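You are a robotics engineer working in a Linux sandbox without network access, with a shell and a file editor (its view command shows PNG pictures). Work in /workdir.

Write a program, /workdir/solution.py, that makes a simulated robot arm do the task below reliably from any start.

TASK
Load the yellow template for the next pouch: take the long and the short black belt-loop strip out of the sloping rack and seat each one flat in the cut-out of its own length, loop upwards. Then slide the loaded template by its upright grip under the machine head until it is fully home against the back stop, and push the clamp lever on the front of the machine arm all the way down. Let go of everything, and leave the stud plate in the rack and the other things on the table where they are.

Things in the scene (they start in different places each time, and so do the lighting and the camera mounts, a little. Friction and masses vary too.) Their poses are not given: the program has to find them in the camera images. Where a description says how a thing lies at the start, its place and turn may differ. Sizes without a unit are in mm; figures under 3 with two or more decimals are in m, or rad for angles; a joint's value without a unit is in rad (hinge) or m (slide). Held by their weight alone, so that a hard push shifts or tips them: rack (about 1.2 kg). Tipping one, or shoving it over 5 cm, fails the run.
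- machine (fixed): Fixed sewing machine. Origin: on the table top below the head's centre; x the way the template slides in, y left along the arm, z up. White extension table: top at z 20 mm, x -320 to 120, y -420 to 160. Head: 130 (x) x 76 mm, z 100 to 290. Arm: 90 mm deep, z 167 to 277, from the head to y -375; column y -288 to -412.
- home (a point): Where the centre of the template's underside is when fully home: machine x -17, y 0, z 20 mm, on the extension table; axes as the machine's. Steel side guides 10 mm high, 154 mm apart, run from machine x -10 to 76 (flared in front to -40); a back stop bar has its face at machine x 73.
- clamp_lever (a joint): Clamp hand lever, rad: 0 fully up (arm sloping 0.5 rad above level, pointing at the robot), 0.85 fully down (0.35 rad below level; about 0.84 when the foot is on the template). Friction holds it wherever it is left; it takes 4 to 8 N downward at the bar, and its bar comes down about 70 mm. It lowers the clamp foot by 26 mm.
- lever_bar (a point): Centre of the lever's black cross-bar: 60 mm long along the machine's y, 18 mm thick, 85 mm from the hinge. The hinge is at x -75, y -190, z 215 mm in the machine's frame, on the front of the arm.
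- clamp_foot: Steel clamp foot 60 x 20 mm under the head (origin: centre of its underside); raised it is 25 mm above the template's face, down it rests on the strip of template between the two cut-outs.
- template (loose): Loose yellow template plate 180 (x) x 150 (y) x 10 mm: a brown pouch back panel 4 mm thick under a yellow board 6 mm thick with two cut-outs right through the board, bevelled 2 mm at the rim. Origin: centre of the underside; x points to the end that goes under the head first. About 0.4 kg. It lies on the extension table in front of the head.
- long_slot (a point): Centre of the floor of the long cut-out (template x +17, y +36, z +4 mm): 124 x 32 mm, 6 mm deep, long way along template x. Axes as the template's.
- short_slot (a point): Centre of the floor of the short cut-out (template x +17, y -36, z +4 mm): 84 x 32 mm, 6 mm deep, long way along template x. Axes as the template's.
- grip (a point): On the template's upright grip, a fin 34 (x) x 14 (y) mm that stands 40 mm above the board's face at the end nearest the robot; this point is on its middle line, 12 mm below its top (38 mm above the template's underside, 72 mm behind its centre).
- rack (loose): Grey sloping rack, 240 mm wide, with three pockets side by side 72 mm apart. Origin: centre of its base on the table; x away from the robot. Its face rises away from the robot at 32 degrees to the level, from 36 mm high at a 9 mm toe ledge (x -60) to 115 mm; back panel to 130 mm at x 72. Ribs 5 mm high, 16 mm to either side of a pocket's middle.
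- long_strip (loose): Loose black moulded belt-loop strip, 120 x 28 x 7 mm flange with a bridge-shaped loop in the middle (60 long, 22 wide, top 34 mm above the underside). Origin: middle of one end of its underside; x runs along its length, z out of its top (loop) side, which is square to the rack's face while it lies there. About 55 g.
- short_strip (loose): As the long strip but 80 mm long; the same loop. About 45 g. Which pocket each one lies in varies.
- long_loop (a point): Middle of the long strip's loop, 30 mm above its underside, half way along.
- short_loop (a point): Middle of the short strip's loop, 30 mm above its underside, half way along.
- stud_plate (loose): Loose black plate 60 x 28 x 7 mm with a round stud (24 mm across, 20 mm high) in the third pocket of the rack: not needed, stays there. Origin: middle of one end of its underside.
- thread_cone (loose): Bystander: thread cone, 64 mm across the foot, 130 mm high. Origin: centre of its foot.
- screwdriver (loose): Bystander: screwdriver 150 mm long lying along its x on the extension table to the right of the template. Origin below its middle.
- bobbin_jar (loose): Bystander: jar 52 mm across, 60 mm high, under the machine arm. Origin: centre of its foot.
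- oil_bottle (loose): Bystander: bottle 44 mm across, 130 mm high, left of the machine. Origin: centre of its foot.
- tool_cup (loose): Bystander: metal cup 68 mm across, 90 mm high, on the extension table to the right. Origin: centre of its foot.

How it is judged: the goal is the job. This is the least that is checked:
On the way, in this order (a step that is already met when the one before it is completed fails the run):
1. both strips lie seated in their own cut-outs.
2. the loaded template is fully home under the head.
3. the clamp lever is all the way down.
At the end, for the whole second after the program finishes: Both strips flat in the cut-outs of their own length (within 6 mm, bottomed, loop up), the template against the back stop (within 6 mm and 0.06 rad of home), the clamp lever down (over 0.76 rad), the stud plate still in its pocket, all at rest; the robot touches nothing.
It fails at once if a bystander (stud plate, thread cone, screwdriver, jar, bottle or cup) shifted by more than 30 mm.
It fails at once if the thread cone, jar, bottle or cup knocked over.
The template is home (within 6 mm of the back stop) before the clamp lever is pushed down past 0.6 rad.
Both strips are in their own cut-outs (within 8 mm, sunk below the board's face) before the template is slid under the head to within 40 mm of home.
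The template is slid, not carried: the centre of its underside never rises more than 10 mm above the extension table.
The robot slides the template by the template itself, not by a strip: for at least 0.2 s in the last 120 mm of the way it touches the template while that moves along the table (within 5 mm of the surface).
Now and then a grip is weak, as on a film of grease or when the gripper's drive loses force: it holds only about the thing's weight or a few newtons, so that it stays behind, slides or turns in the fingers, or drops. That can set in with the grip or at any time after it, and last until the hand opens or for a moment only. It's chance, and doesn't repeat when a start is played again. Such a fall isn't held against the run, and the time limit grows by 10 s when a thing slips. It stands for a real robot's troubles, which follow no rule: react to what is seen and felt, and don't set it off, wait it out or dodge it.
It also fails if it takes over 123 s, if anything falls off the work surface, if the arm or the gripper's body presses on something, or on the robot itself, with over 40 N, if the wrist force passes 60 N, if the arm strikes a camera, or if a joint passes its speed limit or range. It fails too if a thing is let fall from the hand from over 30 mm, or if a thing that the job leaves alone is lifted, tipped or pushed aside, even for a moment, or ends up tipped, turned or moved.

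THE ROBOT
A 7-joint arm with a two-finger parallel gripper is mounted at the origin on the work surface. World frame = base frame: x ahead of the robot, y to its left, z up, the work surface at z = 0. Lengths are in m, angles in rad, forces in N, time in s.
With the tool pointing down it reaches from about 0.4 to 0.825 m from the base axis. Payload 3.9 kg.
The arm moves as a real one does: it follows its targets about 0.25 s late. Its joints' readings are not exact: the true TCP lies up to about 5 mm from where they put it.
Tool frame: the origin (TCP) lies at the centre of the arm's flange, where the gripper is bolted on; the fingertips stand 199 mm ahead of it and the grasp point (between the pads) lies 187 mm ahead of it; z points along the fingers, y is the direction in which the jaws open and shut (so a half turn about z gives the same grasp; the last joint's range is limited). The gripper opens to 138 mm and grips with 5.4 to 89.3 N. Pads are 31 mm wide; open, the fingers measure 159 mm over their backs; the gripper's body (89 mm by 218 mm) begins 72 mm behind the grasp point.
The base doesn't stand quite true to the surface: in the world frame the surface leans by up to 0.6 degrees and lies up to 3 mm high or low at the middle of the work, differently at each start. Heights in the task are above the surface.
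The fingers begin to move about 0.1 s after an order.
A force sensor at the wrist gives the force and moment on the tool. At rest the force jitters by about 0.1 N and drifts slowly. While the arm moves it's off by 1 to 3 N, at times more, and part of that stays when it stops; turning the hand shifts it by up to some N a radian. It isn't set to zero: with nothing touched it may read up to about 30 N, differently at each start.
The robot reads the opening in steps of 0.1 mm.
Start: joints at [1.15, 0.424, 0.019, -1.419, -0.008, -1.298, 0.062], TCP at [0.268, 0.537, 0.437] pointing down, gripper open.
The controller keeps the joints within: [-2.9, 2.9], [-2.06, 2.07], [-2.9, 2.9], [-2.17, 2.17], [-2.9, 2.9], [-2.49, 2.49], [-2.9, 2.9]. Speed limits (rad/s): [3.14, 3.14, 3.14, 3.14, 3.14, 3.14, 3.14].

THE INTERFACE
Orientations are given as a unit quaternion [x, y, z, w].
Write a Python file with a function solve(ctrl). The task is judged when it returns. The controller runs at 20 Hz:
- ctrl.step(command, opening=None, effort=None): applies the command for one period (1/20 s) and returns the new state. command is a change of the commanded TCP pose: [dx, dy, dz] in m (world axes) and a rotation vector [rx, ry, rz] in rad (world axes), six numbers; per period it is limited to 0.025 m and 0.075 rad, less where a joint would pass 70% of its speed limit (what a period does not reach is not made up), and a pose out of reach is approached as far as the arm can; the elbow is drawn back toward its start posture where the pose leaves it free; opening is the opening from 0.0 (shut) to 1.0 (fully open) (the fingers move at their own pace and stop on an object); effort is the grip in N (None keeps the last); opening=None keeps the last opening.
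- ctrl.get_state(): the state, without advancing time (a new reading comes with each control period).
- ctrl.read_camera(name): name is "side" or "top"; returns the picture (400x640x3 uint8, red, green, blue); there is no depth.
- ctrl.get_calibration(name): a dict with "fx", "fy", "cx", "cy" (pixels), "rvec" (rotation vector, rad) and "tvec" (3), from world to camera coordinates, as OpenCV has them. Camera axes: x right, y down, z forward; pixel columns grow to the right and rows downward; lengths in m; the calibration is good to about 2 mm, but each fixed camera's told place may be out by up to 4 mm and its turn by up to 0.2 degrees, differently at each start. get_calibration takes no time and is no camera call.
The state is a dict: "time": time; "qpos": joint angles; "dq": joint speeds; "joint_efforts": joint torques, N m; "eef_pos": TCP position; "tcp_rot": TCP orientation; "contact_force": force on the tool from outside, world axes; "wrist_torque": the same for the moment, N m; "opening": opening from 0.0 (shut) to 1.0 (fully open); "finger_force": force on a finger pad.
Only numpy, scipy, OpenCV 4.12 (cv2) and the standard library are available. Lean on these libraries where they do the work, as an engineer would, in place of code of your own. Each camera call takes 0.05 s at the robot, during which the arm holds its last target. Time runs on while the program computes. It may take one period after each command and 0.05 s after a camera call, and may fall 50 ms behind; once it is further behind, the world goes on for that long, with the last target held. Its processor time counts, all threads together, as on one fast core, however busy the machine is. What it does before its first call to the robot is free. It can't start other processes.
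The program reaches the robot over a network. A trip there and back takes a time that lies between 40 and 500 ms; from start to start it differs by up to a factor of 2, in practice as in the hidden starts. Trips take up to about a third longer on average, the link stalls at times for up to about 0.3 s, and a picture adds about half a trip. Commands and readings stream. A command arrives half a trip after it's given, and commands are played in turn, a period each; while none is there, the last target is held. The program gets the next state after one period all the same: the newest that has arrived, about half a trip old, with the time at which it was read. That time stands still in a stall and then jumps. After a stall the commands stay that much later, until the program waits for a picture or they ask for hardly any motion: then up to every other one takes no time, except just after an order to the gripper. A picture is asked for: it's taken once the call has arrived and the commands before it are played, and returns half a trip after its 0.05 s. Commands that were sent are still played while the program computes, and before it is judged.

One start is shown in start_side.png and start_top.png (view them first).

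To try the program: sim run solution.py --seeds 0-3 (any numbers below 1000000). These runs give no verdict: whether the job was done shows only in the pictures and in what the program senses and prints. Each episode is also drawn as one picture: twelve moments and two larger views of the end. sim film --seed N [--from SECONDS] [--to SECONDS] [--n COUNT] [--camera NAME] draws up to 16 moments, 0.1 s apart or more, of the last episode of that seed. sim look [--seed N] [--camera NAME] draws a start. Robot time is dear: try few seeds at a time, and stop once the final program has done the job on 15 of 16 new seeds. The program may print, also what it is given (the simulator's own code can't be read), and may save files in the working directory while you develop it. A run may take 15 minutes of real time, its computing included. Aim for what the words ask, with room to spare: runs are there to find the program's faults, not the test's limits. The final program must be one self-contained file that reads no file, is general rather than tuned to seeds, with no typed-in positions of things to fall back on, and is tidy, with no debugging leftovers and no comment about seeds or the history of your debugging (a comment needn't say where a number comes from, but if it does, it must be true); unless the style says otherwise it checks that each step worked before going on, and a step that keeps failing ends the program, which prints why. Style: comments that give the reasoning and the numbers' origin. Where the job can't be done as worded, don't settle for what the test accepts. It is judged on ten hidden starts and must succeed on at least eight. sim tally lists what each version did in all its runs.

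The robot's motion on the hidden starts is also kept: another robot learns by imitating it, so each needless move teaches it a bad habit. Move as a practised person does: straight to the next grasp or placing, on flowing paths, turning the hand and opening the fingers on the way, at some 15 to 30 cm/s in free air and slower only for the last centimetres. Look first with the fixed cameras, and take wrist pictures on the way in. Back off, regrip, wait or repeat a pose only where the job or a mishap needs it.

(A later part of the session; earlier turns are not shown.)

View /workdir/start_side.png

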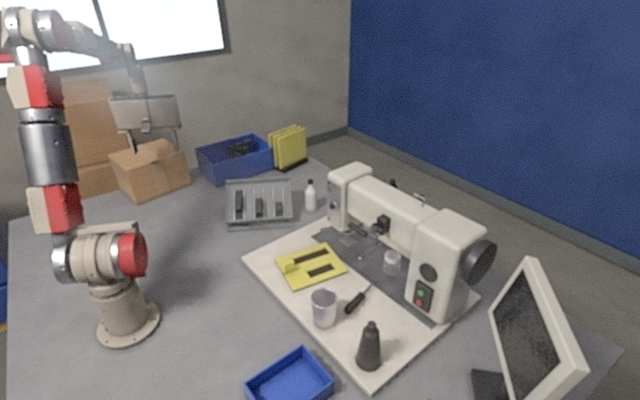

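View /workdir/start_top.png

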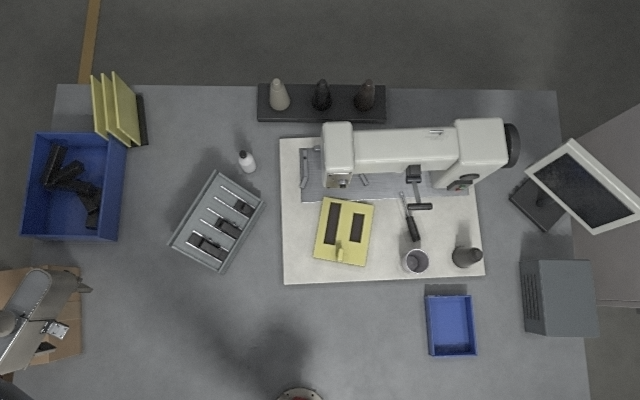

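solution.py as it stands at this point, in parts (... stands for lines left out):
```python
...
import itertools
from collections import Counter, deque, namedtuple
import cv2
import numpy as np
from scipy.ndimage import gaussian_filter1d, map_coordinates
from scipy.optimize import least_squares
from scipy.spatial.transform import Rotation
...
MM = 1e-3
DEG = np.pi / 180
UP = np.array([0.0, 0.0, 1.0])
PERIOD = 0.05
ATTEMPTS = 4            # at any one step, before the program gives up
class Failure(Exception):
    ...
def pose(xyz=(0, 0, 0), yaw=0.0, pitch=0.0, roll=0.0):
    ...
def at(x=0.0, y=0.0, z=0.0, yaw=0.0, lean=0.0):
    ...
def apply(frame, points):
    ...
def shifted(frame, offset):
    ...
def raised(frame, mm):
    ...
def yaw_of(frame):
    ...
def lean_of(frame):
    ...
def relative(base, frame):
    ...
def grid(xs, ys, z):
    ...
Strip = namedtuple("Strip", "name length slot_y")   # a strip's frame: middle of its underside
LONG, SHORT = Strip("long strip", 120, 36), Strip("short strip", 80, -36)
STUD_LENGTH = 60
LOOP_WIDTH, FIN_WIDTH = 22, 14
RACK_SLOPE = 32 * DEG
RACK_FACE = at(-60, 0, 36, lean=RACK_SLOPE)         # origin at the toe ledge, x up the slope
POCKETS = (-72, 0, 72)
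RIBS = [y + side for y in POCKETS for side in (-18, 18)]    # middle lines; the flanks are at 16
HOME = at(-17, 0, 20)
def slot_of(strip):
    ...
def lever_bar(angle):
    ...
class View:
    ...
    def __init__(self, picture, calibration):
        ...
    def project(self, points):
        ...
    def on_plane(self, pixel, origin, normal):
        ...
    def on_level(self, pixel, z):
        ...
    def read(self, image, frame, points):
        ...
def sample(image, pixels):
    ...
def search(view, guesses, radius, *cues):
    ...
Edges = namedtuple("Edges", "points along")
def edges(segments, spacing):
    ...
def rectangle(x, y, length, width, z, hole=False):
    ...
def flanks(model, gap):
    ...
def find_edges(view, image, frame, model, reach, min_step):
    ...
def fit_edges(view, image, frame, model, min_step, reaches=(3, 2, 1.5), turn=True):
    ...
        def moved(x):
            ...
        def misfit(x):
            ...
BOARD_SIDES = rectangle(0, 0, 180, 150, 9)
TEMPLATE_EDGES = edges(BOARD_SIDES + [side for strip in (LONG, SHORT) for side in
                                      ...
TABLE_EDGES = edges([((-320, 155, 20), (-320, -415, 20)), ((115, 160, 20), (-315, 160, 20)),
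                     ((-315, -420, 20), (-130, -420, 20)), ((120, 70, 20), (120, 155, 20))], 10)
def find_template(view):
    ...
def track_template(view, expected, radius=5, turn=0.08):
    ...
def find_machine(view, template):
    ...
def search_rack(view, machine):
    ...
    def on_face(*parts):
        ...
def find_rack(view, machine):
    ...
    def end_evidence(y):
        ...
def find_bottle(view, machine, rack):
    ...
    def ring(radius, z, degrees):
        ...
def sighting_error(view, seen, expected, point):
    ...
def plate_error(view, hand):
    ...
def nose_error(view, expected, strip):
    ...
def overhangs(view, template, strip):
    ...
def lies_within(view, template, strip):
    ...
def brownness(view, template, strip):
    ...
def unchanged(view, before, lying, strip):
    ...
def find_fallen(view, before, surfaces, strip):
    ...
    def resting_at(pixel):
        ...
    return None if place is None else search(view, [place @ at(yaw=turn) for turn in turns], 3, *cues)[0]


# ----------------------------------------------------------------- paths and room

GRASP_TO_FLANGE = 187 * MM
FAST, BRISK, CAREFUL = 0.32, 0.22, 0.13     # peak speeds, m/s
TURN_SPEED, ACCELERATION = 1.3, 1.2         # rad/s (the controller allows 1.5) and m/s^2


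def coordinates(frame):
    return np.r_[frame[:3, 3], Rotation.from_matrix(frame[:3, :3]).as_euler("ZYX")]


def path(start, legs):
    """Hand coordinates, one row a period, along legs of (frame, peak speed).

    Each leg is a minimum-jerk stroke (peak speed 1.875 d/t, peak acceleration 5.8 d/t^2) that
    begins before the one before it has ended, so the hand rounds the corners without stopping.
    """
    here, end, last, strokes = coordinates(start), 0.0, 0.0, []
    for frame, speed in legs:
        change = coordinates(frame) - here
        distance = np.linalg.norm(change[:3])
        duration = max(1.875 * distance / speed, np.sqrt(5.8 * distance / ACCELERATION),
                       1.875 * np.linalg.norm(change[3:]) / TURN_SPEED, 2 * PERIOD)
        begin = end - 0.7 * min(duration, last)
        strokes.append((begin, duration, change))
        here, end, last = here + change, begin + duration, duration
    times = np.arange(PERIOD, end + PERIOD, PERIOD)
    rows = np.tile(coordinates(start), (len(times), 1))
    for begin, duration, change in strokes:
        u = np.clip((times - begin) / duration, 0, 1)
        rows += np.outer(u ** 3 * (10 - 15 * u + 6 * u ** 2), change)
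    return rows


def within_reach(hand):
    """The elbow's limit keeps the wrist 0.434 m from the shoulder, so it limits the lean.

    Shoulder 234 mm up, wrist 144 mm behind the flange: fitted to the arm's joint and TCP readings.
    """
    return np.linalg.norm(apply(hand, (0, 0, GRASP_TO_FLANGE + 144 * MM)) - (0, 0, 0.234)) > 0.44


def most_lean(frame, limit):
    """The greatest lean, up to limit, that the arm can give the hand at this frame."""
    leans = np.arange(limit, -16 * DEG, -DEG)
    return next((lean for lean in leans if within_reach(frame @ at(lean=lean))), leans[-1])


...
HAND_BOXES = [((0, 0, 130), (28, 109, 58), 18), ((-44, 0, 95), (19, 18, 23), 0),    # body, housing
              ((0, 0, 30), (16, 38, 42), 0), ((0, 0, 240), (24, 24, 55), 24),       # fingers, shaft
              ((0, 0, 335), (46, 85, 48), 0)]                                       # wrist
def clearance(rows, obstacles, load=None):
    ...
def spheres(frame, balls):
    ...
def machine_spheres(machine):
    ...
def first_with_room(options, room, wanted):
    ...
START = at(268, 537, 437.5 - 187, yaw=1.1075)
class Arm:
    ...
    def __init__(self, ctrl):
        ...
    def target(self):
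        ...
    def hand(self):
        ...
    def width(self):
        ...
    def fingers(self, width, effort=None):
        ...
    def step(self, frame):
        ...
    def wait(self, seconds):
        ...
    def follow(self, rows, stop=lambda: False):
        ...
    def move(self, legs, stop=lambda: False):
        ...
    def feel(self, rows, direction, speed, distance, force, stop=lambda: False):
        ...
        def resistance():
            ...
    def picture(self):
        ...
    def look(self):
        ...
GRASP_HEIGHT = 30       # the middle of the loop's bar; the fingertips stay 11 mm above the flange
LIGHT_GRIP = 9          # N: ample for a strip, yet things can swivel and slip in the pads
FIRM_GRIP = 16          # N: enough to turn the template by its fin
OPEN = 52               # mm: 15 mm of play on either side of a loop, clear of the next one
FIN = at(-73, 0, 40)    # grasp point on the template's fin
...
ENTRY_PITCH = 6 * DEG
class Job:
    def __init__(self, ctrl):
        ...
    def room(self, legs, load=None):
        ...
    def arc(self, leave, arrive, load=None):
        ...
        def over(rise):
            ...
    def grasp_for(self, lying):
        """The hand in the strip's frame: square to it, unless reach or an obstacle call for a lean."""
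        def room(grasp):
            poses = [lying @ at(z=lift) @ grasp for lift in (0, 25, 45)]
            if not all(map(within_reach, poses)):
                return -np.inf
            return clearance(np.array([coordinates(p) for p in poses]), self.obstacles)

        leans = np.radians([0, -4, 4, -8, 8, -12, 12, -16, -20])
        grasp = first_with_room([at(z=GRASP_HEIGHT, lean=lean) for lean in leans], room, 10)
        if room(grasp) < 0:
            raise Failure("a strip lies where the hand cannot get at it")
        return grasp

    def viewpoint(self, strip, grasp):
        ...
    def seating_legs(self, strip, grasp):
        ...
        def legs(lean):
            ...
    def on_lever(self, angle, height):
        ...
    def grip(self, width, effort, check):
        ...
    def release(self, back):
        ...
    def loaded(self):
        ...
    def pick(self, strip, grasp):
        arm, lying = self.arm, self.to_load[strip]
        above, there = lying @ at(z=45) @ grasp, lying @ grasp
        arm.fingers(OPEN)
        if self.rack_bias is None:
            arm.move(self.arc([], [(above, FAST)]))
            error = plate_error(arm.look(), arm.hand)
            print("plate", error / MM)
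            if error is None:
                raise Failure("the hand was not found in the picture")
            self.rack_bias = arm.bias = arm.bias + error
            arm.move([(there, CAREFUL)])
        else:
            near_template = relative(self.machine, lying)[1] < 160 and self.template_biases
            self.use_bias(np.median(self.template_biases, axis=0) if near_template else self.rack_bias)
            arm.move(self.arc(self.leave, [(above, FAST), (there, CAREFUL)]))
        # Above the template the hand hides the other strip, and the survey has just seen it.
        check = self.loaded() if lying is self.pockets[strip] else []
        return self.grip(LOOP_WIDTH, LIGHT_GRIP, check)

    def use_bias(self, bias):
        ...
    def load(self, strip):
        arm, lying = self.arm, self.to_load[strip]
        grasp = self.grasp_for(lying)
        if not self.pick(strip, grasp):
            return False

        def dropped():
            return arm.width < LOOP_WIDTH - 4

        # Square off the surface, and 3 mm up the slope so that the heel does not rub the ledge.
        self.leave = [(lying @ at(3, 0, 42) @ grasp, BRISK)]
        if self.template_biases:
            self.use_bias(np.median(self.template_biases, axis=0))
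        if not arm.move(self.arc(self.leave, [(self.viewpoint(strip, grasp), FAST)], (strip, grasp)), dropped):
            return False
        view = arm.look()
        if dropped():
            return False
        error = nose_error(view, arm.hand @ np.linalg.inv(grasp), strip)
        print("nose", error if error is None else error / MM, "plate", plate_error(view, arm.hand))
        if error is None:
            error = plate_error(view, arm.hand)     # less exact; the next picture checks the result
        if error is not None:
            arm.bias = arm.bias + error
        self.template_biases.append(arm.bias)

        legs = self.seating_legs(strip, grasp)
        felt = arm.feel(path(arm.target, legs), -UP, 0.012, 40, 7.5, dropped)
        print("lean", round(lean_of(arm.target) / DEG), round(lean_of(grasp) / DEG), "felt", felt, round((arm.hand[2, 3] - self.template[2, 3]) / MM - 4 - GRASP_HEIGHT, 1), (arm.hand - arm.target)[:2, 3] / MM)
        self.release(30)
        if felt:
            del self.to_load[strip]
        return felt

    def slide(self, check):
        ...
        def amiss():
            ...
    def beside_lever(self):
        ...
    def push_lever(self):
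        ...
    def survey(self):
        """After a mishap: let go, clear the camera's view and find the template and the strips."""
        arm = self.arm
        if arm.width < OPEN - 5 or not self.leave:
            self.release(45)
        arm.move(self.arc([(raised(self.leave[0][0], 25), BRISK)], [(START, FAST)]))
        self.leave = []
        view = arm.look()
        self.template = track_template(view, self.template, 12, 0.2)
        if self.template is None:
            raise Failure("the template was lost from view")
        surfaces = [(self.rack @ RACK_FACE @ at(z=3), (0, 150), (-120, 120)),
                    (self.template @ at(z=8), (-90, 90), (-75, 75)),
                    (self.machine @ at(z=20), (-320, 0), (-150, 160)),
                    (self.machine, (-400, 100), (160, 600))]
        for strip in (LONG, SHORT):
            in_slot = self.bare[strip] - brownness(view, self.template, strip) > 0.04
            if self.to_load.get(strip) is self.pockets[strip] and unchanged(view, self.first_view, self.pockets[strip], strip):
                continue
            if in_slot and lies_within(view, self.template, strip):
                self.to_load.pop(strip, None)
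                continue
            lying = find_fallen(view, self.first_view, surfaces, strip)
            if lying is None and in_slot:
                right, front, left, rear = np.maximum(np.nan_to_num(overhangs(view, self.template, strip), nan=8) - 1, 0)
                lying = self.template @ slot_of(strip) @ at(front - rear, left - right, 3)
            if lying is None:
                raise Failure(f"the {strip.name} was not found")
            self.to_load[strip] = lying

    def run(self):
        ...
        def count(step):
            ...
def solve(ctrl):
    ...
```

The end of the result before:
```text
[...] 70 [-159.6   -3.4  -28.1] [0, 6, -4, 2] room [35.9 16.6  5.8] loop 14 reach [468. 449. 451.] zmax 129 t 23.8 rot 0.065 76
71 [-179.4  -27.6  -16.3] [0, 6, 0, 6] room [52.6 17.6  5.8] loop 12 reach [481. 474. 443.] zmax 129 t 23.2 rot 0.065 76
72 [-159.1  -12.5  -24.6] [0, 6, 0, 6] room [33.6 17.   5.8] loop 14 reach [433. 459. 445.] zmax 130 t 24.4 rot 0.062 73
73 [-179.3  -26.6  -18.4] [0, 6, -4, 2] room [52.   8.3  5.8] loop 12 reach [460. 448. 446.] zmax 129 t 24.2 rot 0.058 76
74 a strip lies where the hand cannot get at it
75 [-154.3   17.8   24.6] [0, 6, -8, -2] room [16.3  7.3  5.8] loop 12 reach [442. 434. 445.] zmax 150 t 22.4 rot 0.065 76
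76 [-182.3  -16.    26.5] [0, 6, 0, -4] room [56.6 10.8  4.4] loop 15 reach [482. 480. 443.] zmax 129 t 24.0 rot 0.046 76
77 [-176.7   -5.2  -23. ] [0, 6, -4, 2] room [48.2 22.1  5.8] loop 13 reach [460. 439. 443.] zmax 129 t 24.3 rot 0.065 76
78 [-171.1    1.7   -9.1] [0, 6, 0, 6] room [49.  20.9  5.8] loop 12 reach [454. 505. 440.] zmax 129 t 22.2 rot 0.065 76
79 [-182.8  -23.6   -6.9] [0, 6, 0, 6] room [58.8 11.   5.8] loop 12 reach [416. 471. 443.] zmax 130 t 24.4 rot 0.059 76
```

```bash
cd /workdir; cat > rl.py <<'E'
from solution import *
import pickle,glob
np.set_printoptions(precision=2, suppress=True, linewidth=200)
for f in sorted(glob.glob('data/r_*')+glob.glob('data/e1_*')):
    d=pickle.load(open(f,'rb')); S=[l[1] if 'r_' in f else l[2] for l in d['log']]
    q=np.array([s['qpos'] for s in S]); W=np.array([s['eef_pos']-Rotation.from_quat(s['tcp_rot']).apply([0,0,.1441]) for s in S]); D=np.linalg.norm(W-(0,0,.234),axis=1)
    for i in range(5,len(q)-5):
        if q[i,3]<-2.0 and q[i,3]==q[max(0,i-25):i+25,3].min(): print(f[5:],'t %.1f'%S[i]['time'],q[i],'d %.3f limit %.3f'%(D[i],D[i]-.385*(2.17+q[i,3])))
E
python3 rl.py
```

```text
e1_493.pkl t 24.0 [ 0.11  0.23  0.13 -2.16  0.82 -0.48 -1.49] d 0.416 limit 0.411
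e1_555.pkl t 25.9 [ 0.05  0.31  0.48 -2.08  0.4  -0.33 -0.9 ] d 0.477 limit 0.442
e1_555.pkl t 30.7 [ 0.2   0.3   0.28 -2.06  0.47 -0.37 -0.93] d 0.473 limit 0.430
r_2579.pkl t 12.8 [ 0.1   0.29  0.44 -2.11  0.4  -0.31 -0.87] d 0.463 limit 0.441
r_2579.pkl t 15.4 [ 0.31  0.29  0.12 -2.08  0.37 -0.34 -0.66] d 0.460 limit 0.425
r_2579.pkl t 21.3 [ 0.36  0.41 -0.32 -2.1   0.09 -0.44  0.32] d 0.441 limit 0.415
r_98016.pkl t 8.2 [ 0.44  0.39 -0.46 -2.06  0.24 -0.46  0.01] d 0.447 limit 0.403
r_98016.pkl t 20.1 [ 0.03  0.35 -0.18 -2.12  0.11 -0.62 -0.04] d 0.439 limit 0.420
```

```bash
cd /workdir; python3 - <<'E'
s=open('solution.py').read()
a=s.index("def within_reach"); b=s.index("def most_lean")
s=s[:a]+'''def within_reach(hand):
    return np.linalg.norm(apply(hand, WRIST) - SHOULDER) > LEAST_STRETCH + 8 * MM


'''+s[b:]
s=s.replace('''TURN_SPEED, ACCELERATION = 1.3, 1.2         # rad/s (the controller allows 1.5) and m/s^2
''','''TURN_SPEED, ACCELERATION = 1.3, 1.2         # rad/s (the controller allows 1.5) and m/s^2
# The elbow's limit keeps the wrist away from the shoulder, and so limits how far the hand can
# lean toward the robot. All three are from the arm's joint and TCP readings.
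SHOULDER = 0.234 * UP
WRIST = (GRASP_TO_FLANGE + 0.144) * UP      # in the hand's frame
LEAST_STRETCH = 0.42
''')
s=s.replace('''6 * u ** 2), change)
    return rows
''','''6 * u ** 2), change)
    # Between two poses within reach the wrist may come too near the shoulder: bow the path outward.
    stretch = rows[:, :3] + Rotation.from_euler("ZYX", rows[:, 3:]).apply(WRIST) - SHOULDER
    length = np.linalg.norm(stretch, axis=1, keepdims=True)
    rows[:, :3] += np.maximum(LEAST_STRETCH - length, 0) * stretch / length
    return rows
''')
s=s.replace("poses = [lying @ at(z=lift) @ grasp for lift in (0, 25, 45)]","poses = [raised(lying @ grasp, lift) for lift in (0, 25, 50)]")
s=s.replace("above, there = lying @ at(z=45) @ grasp, lying @ grasp","there = lying @ grasp\n        above = raised(there, 50)")
s=s.replace('''        # Square off the surface, and 3 mm up the slope so that the heel does not rub the ledge.
        self.leave = [(lying @ at(3, 0, 42) @ grasp, BRISK)]''','''        self.leave = [(raised(lying @ grasp, 48), BRISK)]   # straight up takes the heel off the ledge''')
s=s.replace('''        self.release(30)
        if felt:''','''        self.release(26)
        if strip is SHORT:      # out from under the lever before the hand rises or leans any further
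            self.leave.append((self.leave[0][0] @ at(-12, 36), BRISK))
        if felt:''')
s=s.replace("arm.move(self.arc([(raised(self.leave[0][0], 25), BRISK)], [(START, FAST)]))","arm.move(self.arc(self.leave + [(raised(self.leave[-1][0], 30), BRISK)], [(START, FAST)]))")
s=s.replace('''        leans = np.radians([0, -4, 4, -8, 8, -12, 12, -16, -20])''','''        leans = np.radians([0, -4, 4, -8, 8, -12, 12, -16, -20, -24, -28])''')
open('solution.py','w').write(s)
s=open('dry.py').read()
s=s.replace("    zc=max(","""    r=R['slide']; cs=[clearance(r[i:i+1],j.obstacles) for i in range(len(r))]; out.append('@%d/%d'%(np.argmin(cs),len(r)))
    k=[i for i,x in enumerate([x for x in c.rows if x[0]=='slide']) if x[1]==0][0]
    hb=S.HAND_BOXES; S.HAND_BOXES=[((0,y,30),(16,5.5,42),0) for y in(-31.5,31.5)]
    ob=np.vstack([spheres(T@slot_of(q),[(x,y,30,4) for x in range(-26,27,6) for y in(-7,7)]) for q in (LONG,SHORT)]+[spheres(T,[(x,0,43,7) for x in range(-82,-61,5)])])
    out.append('fing %.0f'%clearance(r[:k],ob)); S.HAND_BOXES=hb
    zc=max(""")
open('dry.py','w').write(s)
E
python3 dry.py
```

```text
6 [-184.    -3.6  -19. ] [0, 6, -4, 2, '@90/100', 'fing 9'] room [38.3 24.6  5.8] loop 12 reach [438. 429. 431.] zmax 139 t 24.0 rot 0.065 76
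7 [-165.    13.   -24.8] [0, 6, 0, 6, '@90/100', 'fing 8'] room [45.6 39.9  5.8] loop 13 reach [487. 470. 435.] zmax 140 t 24.2 rot 0.065 76
8 [-156.5   24.6   12.9] [0, 6, 0, 6, '@88/98', 'fing 8'] room [28.4 12.2  5.8] loop 12 reach [483. 519. 449.] zmax 139 t 22.2 rot 0.065 76
9 [-174.9   -4.6   -5. ] [0, 6, -4, 2, '@90/100', 'fing 9'] room [52.2  8.1  5.8] loop 12 reach [446. 434. 431.] zmax 140 t 23.9 rot 0.055 76
10 [-168.4  -20.9   18.9] [-8, -2, 0, -4, '@92/102', 'fing 9'] room [31.2  7.   5.8] loop 15 reach [447. 483. 460.] zmax 140 t 22.7 rot 0.062 76
11 [-182.8   27.8  -21. ] [0, 6, 0, 6, '@92/102', 'fing 8'] room [65.8 58.8  5.8] loop 12 reach [455. 461. 433.] zmax 140 t 24.5 rot 0.062 76
12 [-174.6  -16.2  -21.4] [-4, 2, 0, 6, '@89/99', 'fing 8'] room [12.3 23.9  5.8] loop 13 reach [470. 433. 428.] zmax 140 t 24.7 rot 0.065 76
13 [-185.1   26.9  -27.6] [0, 6, 0, 6, '@93/103', 'fing 8'] room [39.5 31.1  5.8] loop 12 reach [504. 539. 436.] zmax 176 t 25.7 rot 0.065 76
14 [-161.9    2.    12.1] [-4, 2, -12, -6, '@88/98', 'fing 8'] room [30.1 13.4  5.8] loop 12 reach [443. 441. 461.] zmax 138 t 23.0 rot 0.049 76
15 [-166.8  -20.    -8.6] [0, 6, -4, 8, '@88/98', 'fing 7'] room [42.9  9.3  5.8] loop 14 reach [472. 529. 442.] zmax 140 t 24.1 rot 0.065 76
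16 [-165.3  -27.1   19.7] [0, 6, 0, -6, '@91/101', 'fing 9'] room [22.2 13.4  5.8] loop 15 reach [432. 448. 431.] zmax 139 t 24.0 rot 0.054 76
17 [-178.4   -7.8    6.6] [0, 6, 0, 6, '@91/101', 'fing 8'] room [40.6  7.1  5.8] loop 12 reach [490. 470. 435.] zmax 140 t 25.0 rot 0.054 76
18 [-151.1    5.     4.5] [0, 6, 0, 6, '@87/97', 'fing 8'] room [27.4 15.9  5.8] loop 13 reach [440. 505. 461.] zmax 140 t 23.1 rot 0.065 76
19 [-176.5   13.9    2.1] [0, 6, 0, 6, '@89/99', 'fing 8'] room [53.  28.2  5.8] loop 12 reach [425. 475. 432.] zmax 140 t 22.6 rot 0.065 76
20 [-172.8  -25.4   27.1] [0, 6, 0, -4, '@92/102', 'fing 9'] room [48.3 10.7  5.8] loop 15 reach [432. 437. 430.] zmax 140 t 23.8 rot 0.046 76
21 [-162.6   29.   -21.3] [-12, -6, 0, 6, '@91/101', 'fing 8'] room [23.2 23.2  5.8] loop 13 reach [423. 423. 433.] zmax 141 t 24.7 rot 0.065 73
22 [-167.9   27.4   19.9] [0, 6, 0, 6, '@88/98', 'fing 8'] room [35.5 33.8  5.8] loop 12 reach [438. 457. 433.] zmax 140 t 23.6 rot 0.040 73
23 [-163.8   22.8  -16. ] [0, 6, 0, 6, '@91/101', 'fing 8'] room [16.2 40.6  5.8] loop 13 reach [512. 451. 459.] zmax 140 t 24.7 rot 0.065 76
24 [-166.3    3.4  -22.9] [-16, -10, -12, -6, '@89/99', 'fing 8'] room [11.5  7.7  5.8] loop 14 reach [433. 444. 432.] zmax 140 t 23.4 rot 0.065 76
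25 [-187.8  -15.6   15.8] [0, 6, 0, 10, '@91/101', 'fing 7'] room [22.2  7.8  5.8] loop 13 reach [482. 490. 432.] zmax 186 t 24.6 rot 0.054 76
26 [-158.4    4.7  -18.8] [0, 6, 0, 6, '@88/98', 'fing 8'] room [37.2 17.9  5.8] loop 13 reach [431. 455. 433.] zmax 140 t 24.0 rot 0.065 76
27 [-152.7   18.5  -16.5] [0, 6, -12, -6, '@90/100', 'fing 8'] room [33.8 10.4  5.8] loop 14 reach [434. 432. 468.] zmax 138 t 24.1 rot 0.065 76
28 [-185.9   -8.6   25.3] [0, 6, -8, -2, '@92/102', 'fing 9'] room [58.6  9.9  5.8] loop 12 reach [450. 435. 430.] zmax 138 t 22.6 rot 0.065 76
29 [-181.2  -30.3   -6.4] [-4, 2, -16, 4, '@89/99', 'fing 9'] room [50.3  8.9  5.8] loop 14 reach [420. 432. 432.] zmax 140 t 24.5 rot 0.065 73
30 [-157.2   21.2  -21.7] [0, 6, 0, 6, '@90/100', 'fing 8'] room [39.6 18.2  5.8] loop 14 reach [459. 484. 432.] zmax 176 t 24.2 rot 0.065 76
31 [-162.9  -25.4  -18.2] [0, 6, 0, 8, '@88/98', 'fing 7'] room [31.7 12.4  5.8] loop 13 reach [473. 437. 440.] zmax 139 t 24.2 rot 0.065 76
32 [-160.7   27.6   10.3] [0, 6, -4, 2, '@89/99', 'fing 9'] room [33.4 16.2  5.8] loop 12 reach [469. 506. 429.] zmax 139 t 22.8 rot 0.065 76
33 [-163.   -10.9    2.6] [0, 6, 0, 12, '@88/98', 'fing 6'] room [40.2 10.1  5.8] loop 13 reach [428. 459. 433.] zmax 138 t 22.6 rot 0.065 76
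34 [-170.9   19.4   22.4] [0, 6, 0, 6, '@88/98', 'fing 8'] room [38.6 30.7  5.8] loop 12 reach [420. 447. 432.] zmax 140 t 23.3 rot 0.044 76
35 [-181.7  -32.3   23.4] [0, 6, -8, -10, '@94/104', 'fing 8'] room [54.5 11.9  5.8] loop 13 reach [442. 440. 430.] zmax 139 t 23.9 rot 0.057 76
36 [-161.1    0.3   21.8] [0, 6, 0, 6, '@89/99', 'fing 8'] room [33.6 11.3  5.8] loop 12 reach [460. 435. 432.] zmax 137 t 22.2 rot 0.064 76
37 [-174.7   -3.8  -24. ] [0, 6, 0, 6, '@89/99', 'fing 8'] room [50.9 15.8  5.8] loop 13 reach [454. 495. 433.] zmax 151 t 23.9 rot 0.061 76
38 [-152.5  -27.6   -0.1] [0, 6, -12, 14, '@86/96', 'fing 8'] room [29.7  6.2  5.8] loop 17 reach [443. 437. 433.] zmax 138 t 25.2 rot 0.053 76
39 [-166.7   19.1  -15.3] [0, 6, 0, 6, '@90/100', 'fing 8'] room [47.5 38.2  5.8] loop 13 reach [436. 467. 431.] zmax 140 t 24.2 rot 0.059 76
40 [-162.1   26.    -9. ] [0, 6, 0, 6, '@90/100', 'fing 8'] room [42.1 39.5  5.8] loop 13 reach [489. 441. 429.] zmax 138 t 23.5 rot 0.065 76
41 [-154.3  -10.4    6.5] [0, 6, 0, -4, '@89/99', 'fing 9'] room [31.2  9.7  5.8] loop 15 reach [494. 448. 462.] zmax 161 t 23.6 rot 0.064 76
42 [-182.8   28.5   16.3] [-20, -14, -16, -10, '@92/102', 'fing 8'] room [10.  10.   5.8] loop 12 reach [428. 433. 440.] zmax 140 t 22.3 rot 0.064 76
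43 [-163.   -19.1  -13.2] [0, 6, -4, 8, '@88/98', 'fing 7'] room [38.5 11.   5.8] loop 14 reach [424. 495. 444.] zmax 140 t 24.0 rot 0.065 76
44 [-181.3   21.6   -9. ] [0, 6, 0, 6, '@91/101', 'fing 8'] room [61.  43.1  5.8] loop 12 reach [426. 441. 429.] zmax 140 t 23.7 rot 0.050 76
45 [-165.9   15.4    5.9] [0, 6, 0, 6, '@89/99', 'fing 8'] room [41.3 27.1  5.8] loop 12 reach [475. 502. 431.] zmax 139 t 22.9 rot 0.061 76
46 [-152.5  -25.    15.7] [0, 6, 0, -2, '@90/100', 'fing 9'] room [30.8  7.1  5.8] loop 13 reach [469. 524. 494.] zmax 140 t 23.2 rot 0.047 76
47 [-148.9  -12.3   20.3] [0, 6, 0, 2, '@89/99', 'fing 9'] room [24.7 11.9  5.8] loop 12 reach [438. 505. 465.] zmax 140 t 23.4 rot 0.058 73
48 [-161.9   20.5    2. ] [-4, 2, -12, -6, '@89/99', 'fing 8'] room [31.8 15.   5.8] loop 13 reach [436. 443. 430.] zmax 138 t 23.0 rot 0.058 76
49 [-162.7  -29.4   28. ] [0, 6, 0, -2, '@92/102', 'fing 9'] room [32.8  0.9  5.8] loop 13 reach [433. 431. 428.] zmax 231 t 24.7 rot 0.042 76
50 [-176.5    5.6    3.7] [0, 6, 0, 6, '@90/100', 'fing 8'] room [52.9 13.3  5.8] loop 12 reach [466. 491. 430.] zmax 138 t 22.2 rot 0.065 76
51 [-158.1  -16.4   12.9] [0, 6, -8, -4, '@89/99', 'fing 9'] room [35.2  9.5  5.8] loop 12 reach [428. 427. 446.] zmax 140 t 25.0 rot 0.045 76
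52 [-167.1   28.   -27.3] [0, 6, -8, -2, '@92/102', 'fing 9'] room [51.6 37.   5.8] loop 14 reach [464. 433. 432.] zmax 140 t 24.5 rot 0.065 76
53 [-183.1    8.3   10.5] [0, 6, 0, 6, '@90/100', 'fing 8'] room [32.7 22.8  5.8] loop 12 reach [445. 442. 433.] zmax 137 t 23.1 rot 0.057 76
54 [-184.1   -2.4  -20.7] [0, 6, -16, -6, '@91/101', 'fing 9'] room [60.8  8.2  5.8] loop 13 reach [443. 430. 429.] zmax 139 t 24.4 rot 0.065 76
55 [-169.2   16.5   24.9] [0, 6, 0, 6, '@89/99', 'fing 8'] room [36.4 27.9  5.8] loop 12 reach [511. 489. 451.] zmax 135 t 21.9 rot 0.065 76
56 [-167.4  -14.9   -7.9] [0, 6, 0, 8, '@88/98', 'fing 7'] room [44.  10.2  5.8] loop 13 reach [476. 510. 455.] zmax 140 t 24.0 rot 0.065 76
57 [-171.6  -21.1   12.8] [0, 6, 0, -8, '@92/102', 'fing 8'] room [49.   9.6  5.8] loop 16 reach [483. 488. 434.] zmax 140 t 25.0 rot 0.054 76
58 [-156.4  -19.9  -20.1] [0, 6, -16, 4, '@84/94', 'fing 9'] room [30.3  7.3  5.8] loop 17 reach [420. 430. 433.] zmax 140 t 24.9 rot 0.065 76
59 [-178.6  -22.2   27.2] [0, 6, 0, -4, '@92/102', 'fing 9'] room [54.6  8.8  5.8] loop 15 reach [420. 442. 432.] zmax 139 t 22.0 rot 0.061 73
60 [-156.3    3.9   26.9] [0, 6, 0, 6, '@88/98', 'fing 8'] room [26.5 17.6  5.8] loop 12 reach [485. 509. 476.] zmax 139 t 23.3 rot 0.058 76
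61 [-171.1   30.2   25.2] [0, 6, 0, 6, '@88/98', 'fing 8'] room [35.4 33.1  5.8] loop 12 reach [444. 456. 430.] zmax 138 t 21.1 rot 0.065 76
62 [-161.7   26.8   20.8] [0, 6, 0, 6, '@88/98', 'fing 8'] room [29.1 27.3  5.8] loop 12 reach [487. 509. 440.] zmax 139 t 22.4 rot 0.057 76
63 [-178.   -22.2  -11.2] [0, 6, 0, 6, '@90/100', 'fing 8'] room [53.3 12.2  5.8] loop 12 reach [423. 420. 428.] zmax 140 t 24.6 rot 0.057 76
64 [-152.7  -27.6    7.9] [0, 6, -8, -6, '@1/101', 'fing 9'] room [30.9  5.6  5.6] loop 12 reach [446. 439. 446.] zmax 140 t 23.9 rot 0.059 76
65 [-150.3    3.1  -24.9] [0, 6, 0, 6, '@87/97', 'fing 8'] room [28.9 23.6  5.8] loop 14 reach [444. 465. 431.] zmax 140 t 23.7 rot 0.065 76
66 [-167.6   20.1   -3.1] [0, 6, -8, -2, '@90/100', 'fing 9'] room [45.7 30.5  5.8] loop 12 reach [463. 438. 438.] zmax 139 t 23.2 rot 0.065 76
67 [-164.3   -4.8   -7.9] [0, 6, -12, 2, '@88/98', 'fing 9'] room [41.8  7.3  5.8] loop 14 reach [432. 438. 433.] zmax 136 t 23.7 rot 0.065 76
68 [-150.6   10.8    1.9] [0, 6, 0, 6, '@85/95', 'fing 8'] room [15.2 19.4  5.9] loop 13 reach [429. 431. 430.] zmax 186 t 25.0 rot 0.054 73
69 [-169.7   19.    -3.7] [0, 6, 0, 6, '@90/100', 'fing 8'] room [47.9 32.8  5.8] loop 12 reach [488. 484. 436.] zmax 139 t 23.4 rot 0.063 76
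70 [-159.6   -3.4  -28.1] [0, 6, 0, 6, '@88/98', 'fing 8'] room [35.9 27.3  5.8] loop 14 reach [476. 437. 451.] zmax 139 t 23.9 rot 0.065 76
71 [-179.4  -27.6  -16.3] [0, 6, 0, 6, '@90/100', 'fing 8'] room [52.6 17.6  5.8] loop 12 reach [482. 485. 431.] zmax 139 t 23.5 rot 0.064 76
72 [-159.1  -12.5  -24.6] [0, 6, 0, 6, '@87/97', 'fing 8'] room [33.6 17.   5.8] loop 14 reach [441. 467. 434.] zmax 140 t 24.8 rot 0.061 73
73 [-179.3  -26.6  -18.4] [0, 6, 0, 6, '@91/101', 'fing 8'] room [52.  20.4  5.8] loop 12 reach [469. 439. 434.] zmax 139 t 24.5 rot 0.055 76
74 [-164.2   -0.4   14.5] [0, 6, -28, -12, '@89/99', 'fing 7'] room [15.8  0.2  5.8] loop 13 reach [465. 492. 429.] zmax 161 t 23.9 rot 0.064 76
75 [-154.3   17.8   24.6] [0, 6, -4, 2, '@87/97', 'fing 9'] room [16.3 14.7  5.8] loop 12 reach [432. 429. 430.] zmax 161 t 22.5 rot 0.065 76
76 [-182.3  -16.    26.5] [0, 6, 0, -4, '@93/103', 'fing 9'] room [56.6 10.8  5.8] loop 15 reach [482. 484. 438.] zmax 140 t 24.1 rot 0.046 76
77 [-176.7   -5.2  -23. ] [0, 6, 0, 6, '@90/100', 'fing 8'] room [48.2 33.5  5.8] loop 13 reach [467. 428. 431.] zmax 140 t 24.5 rot 0.065 76
78 [-171.1    1.7   -9.1] [0, 6, 0, 6, '@89/99', 'fing 8'] room [49.  20.9  5.8] loop 12 reach [465. 512. 440.] zmax 139 t 22.4 rot 0.065 76
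79 [-182.8  -23.6   -6.9] [0, 6, 0, 6, '@90/100', 'fing 8'] room [58.8 11.   5.8] loop 12 reach [425. 476. 431.] zmax 141 t 24.8 rot 0.056 76
```

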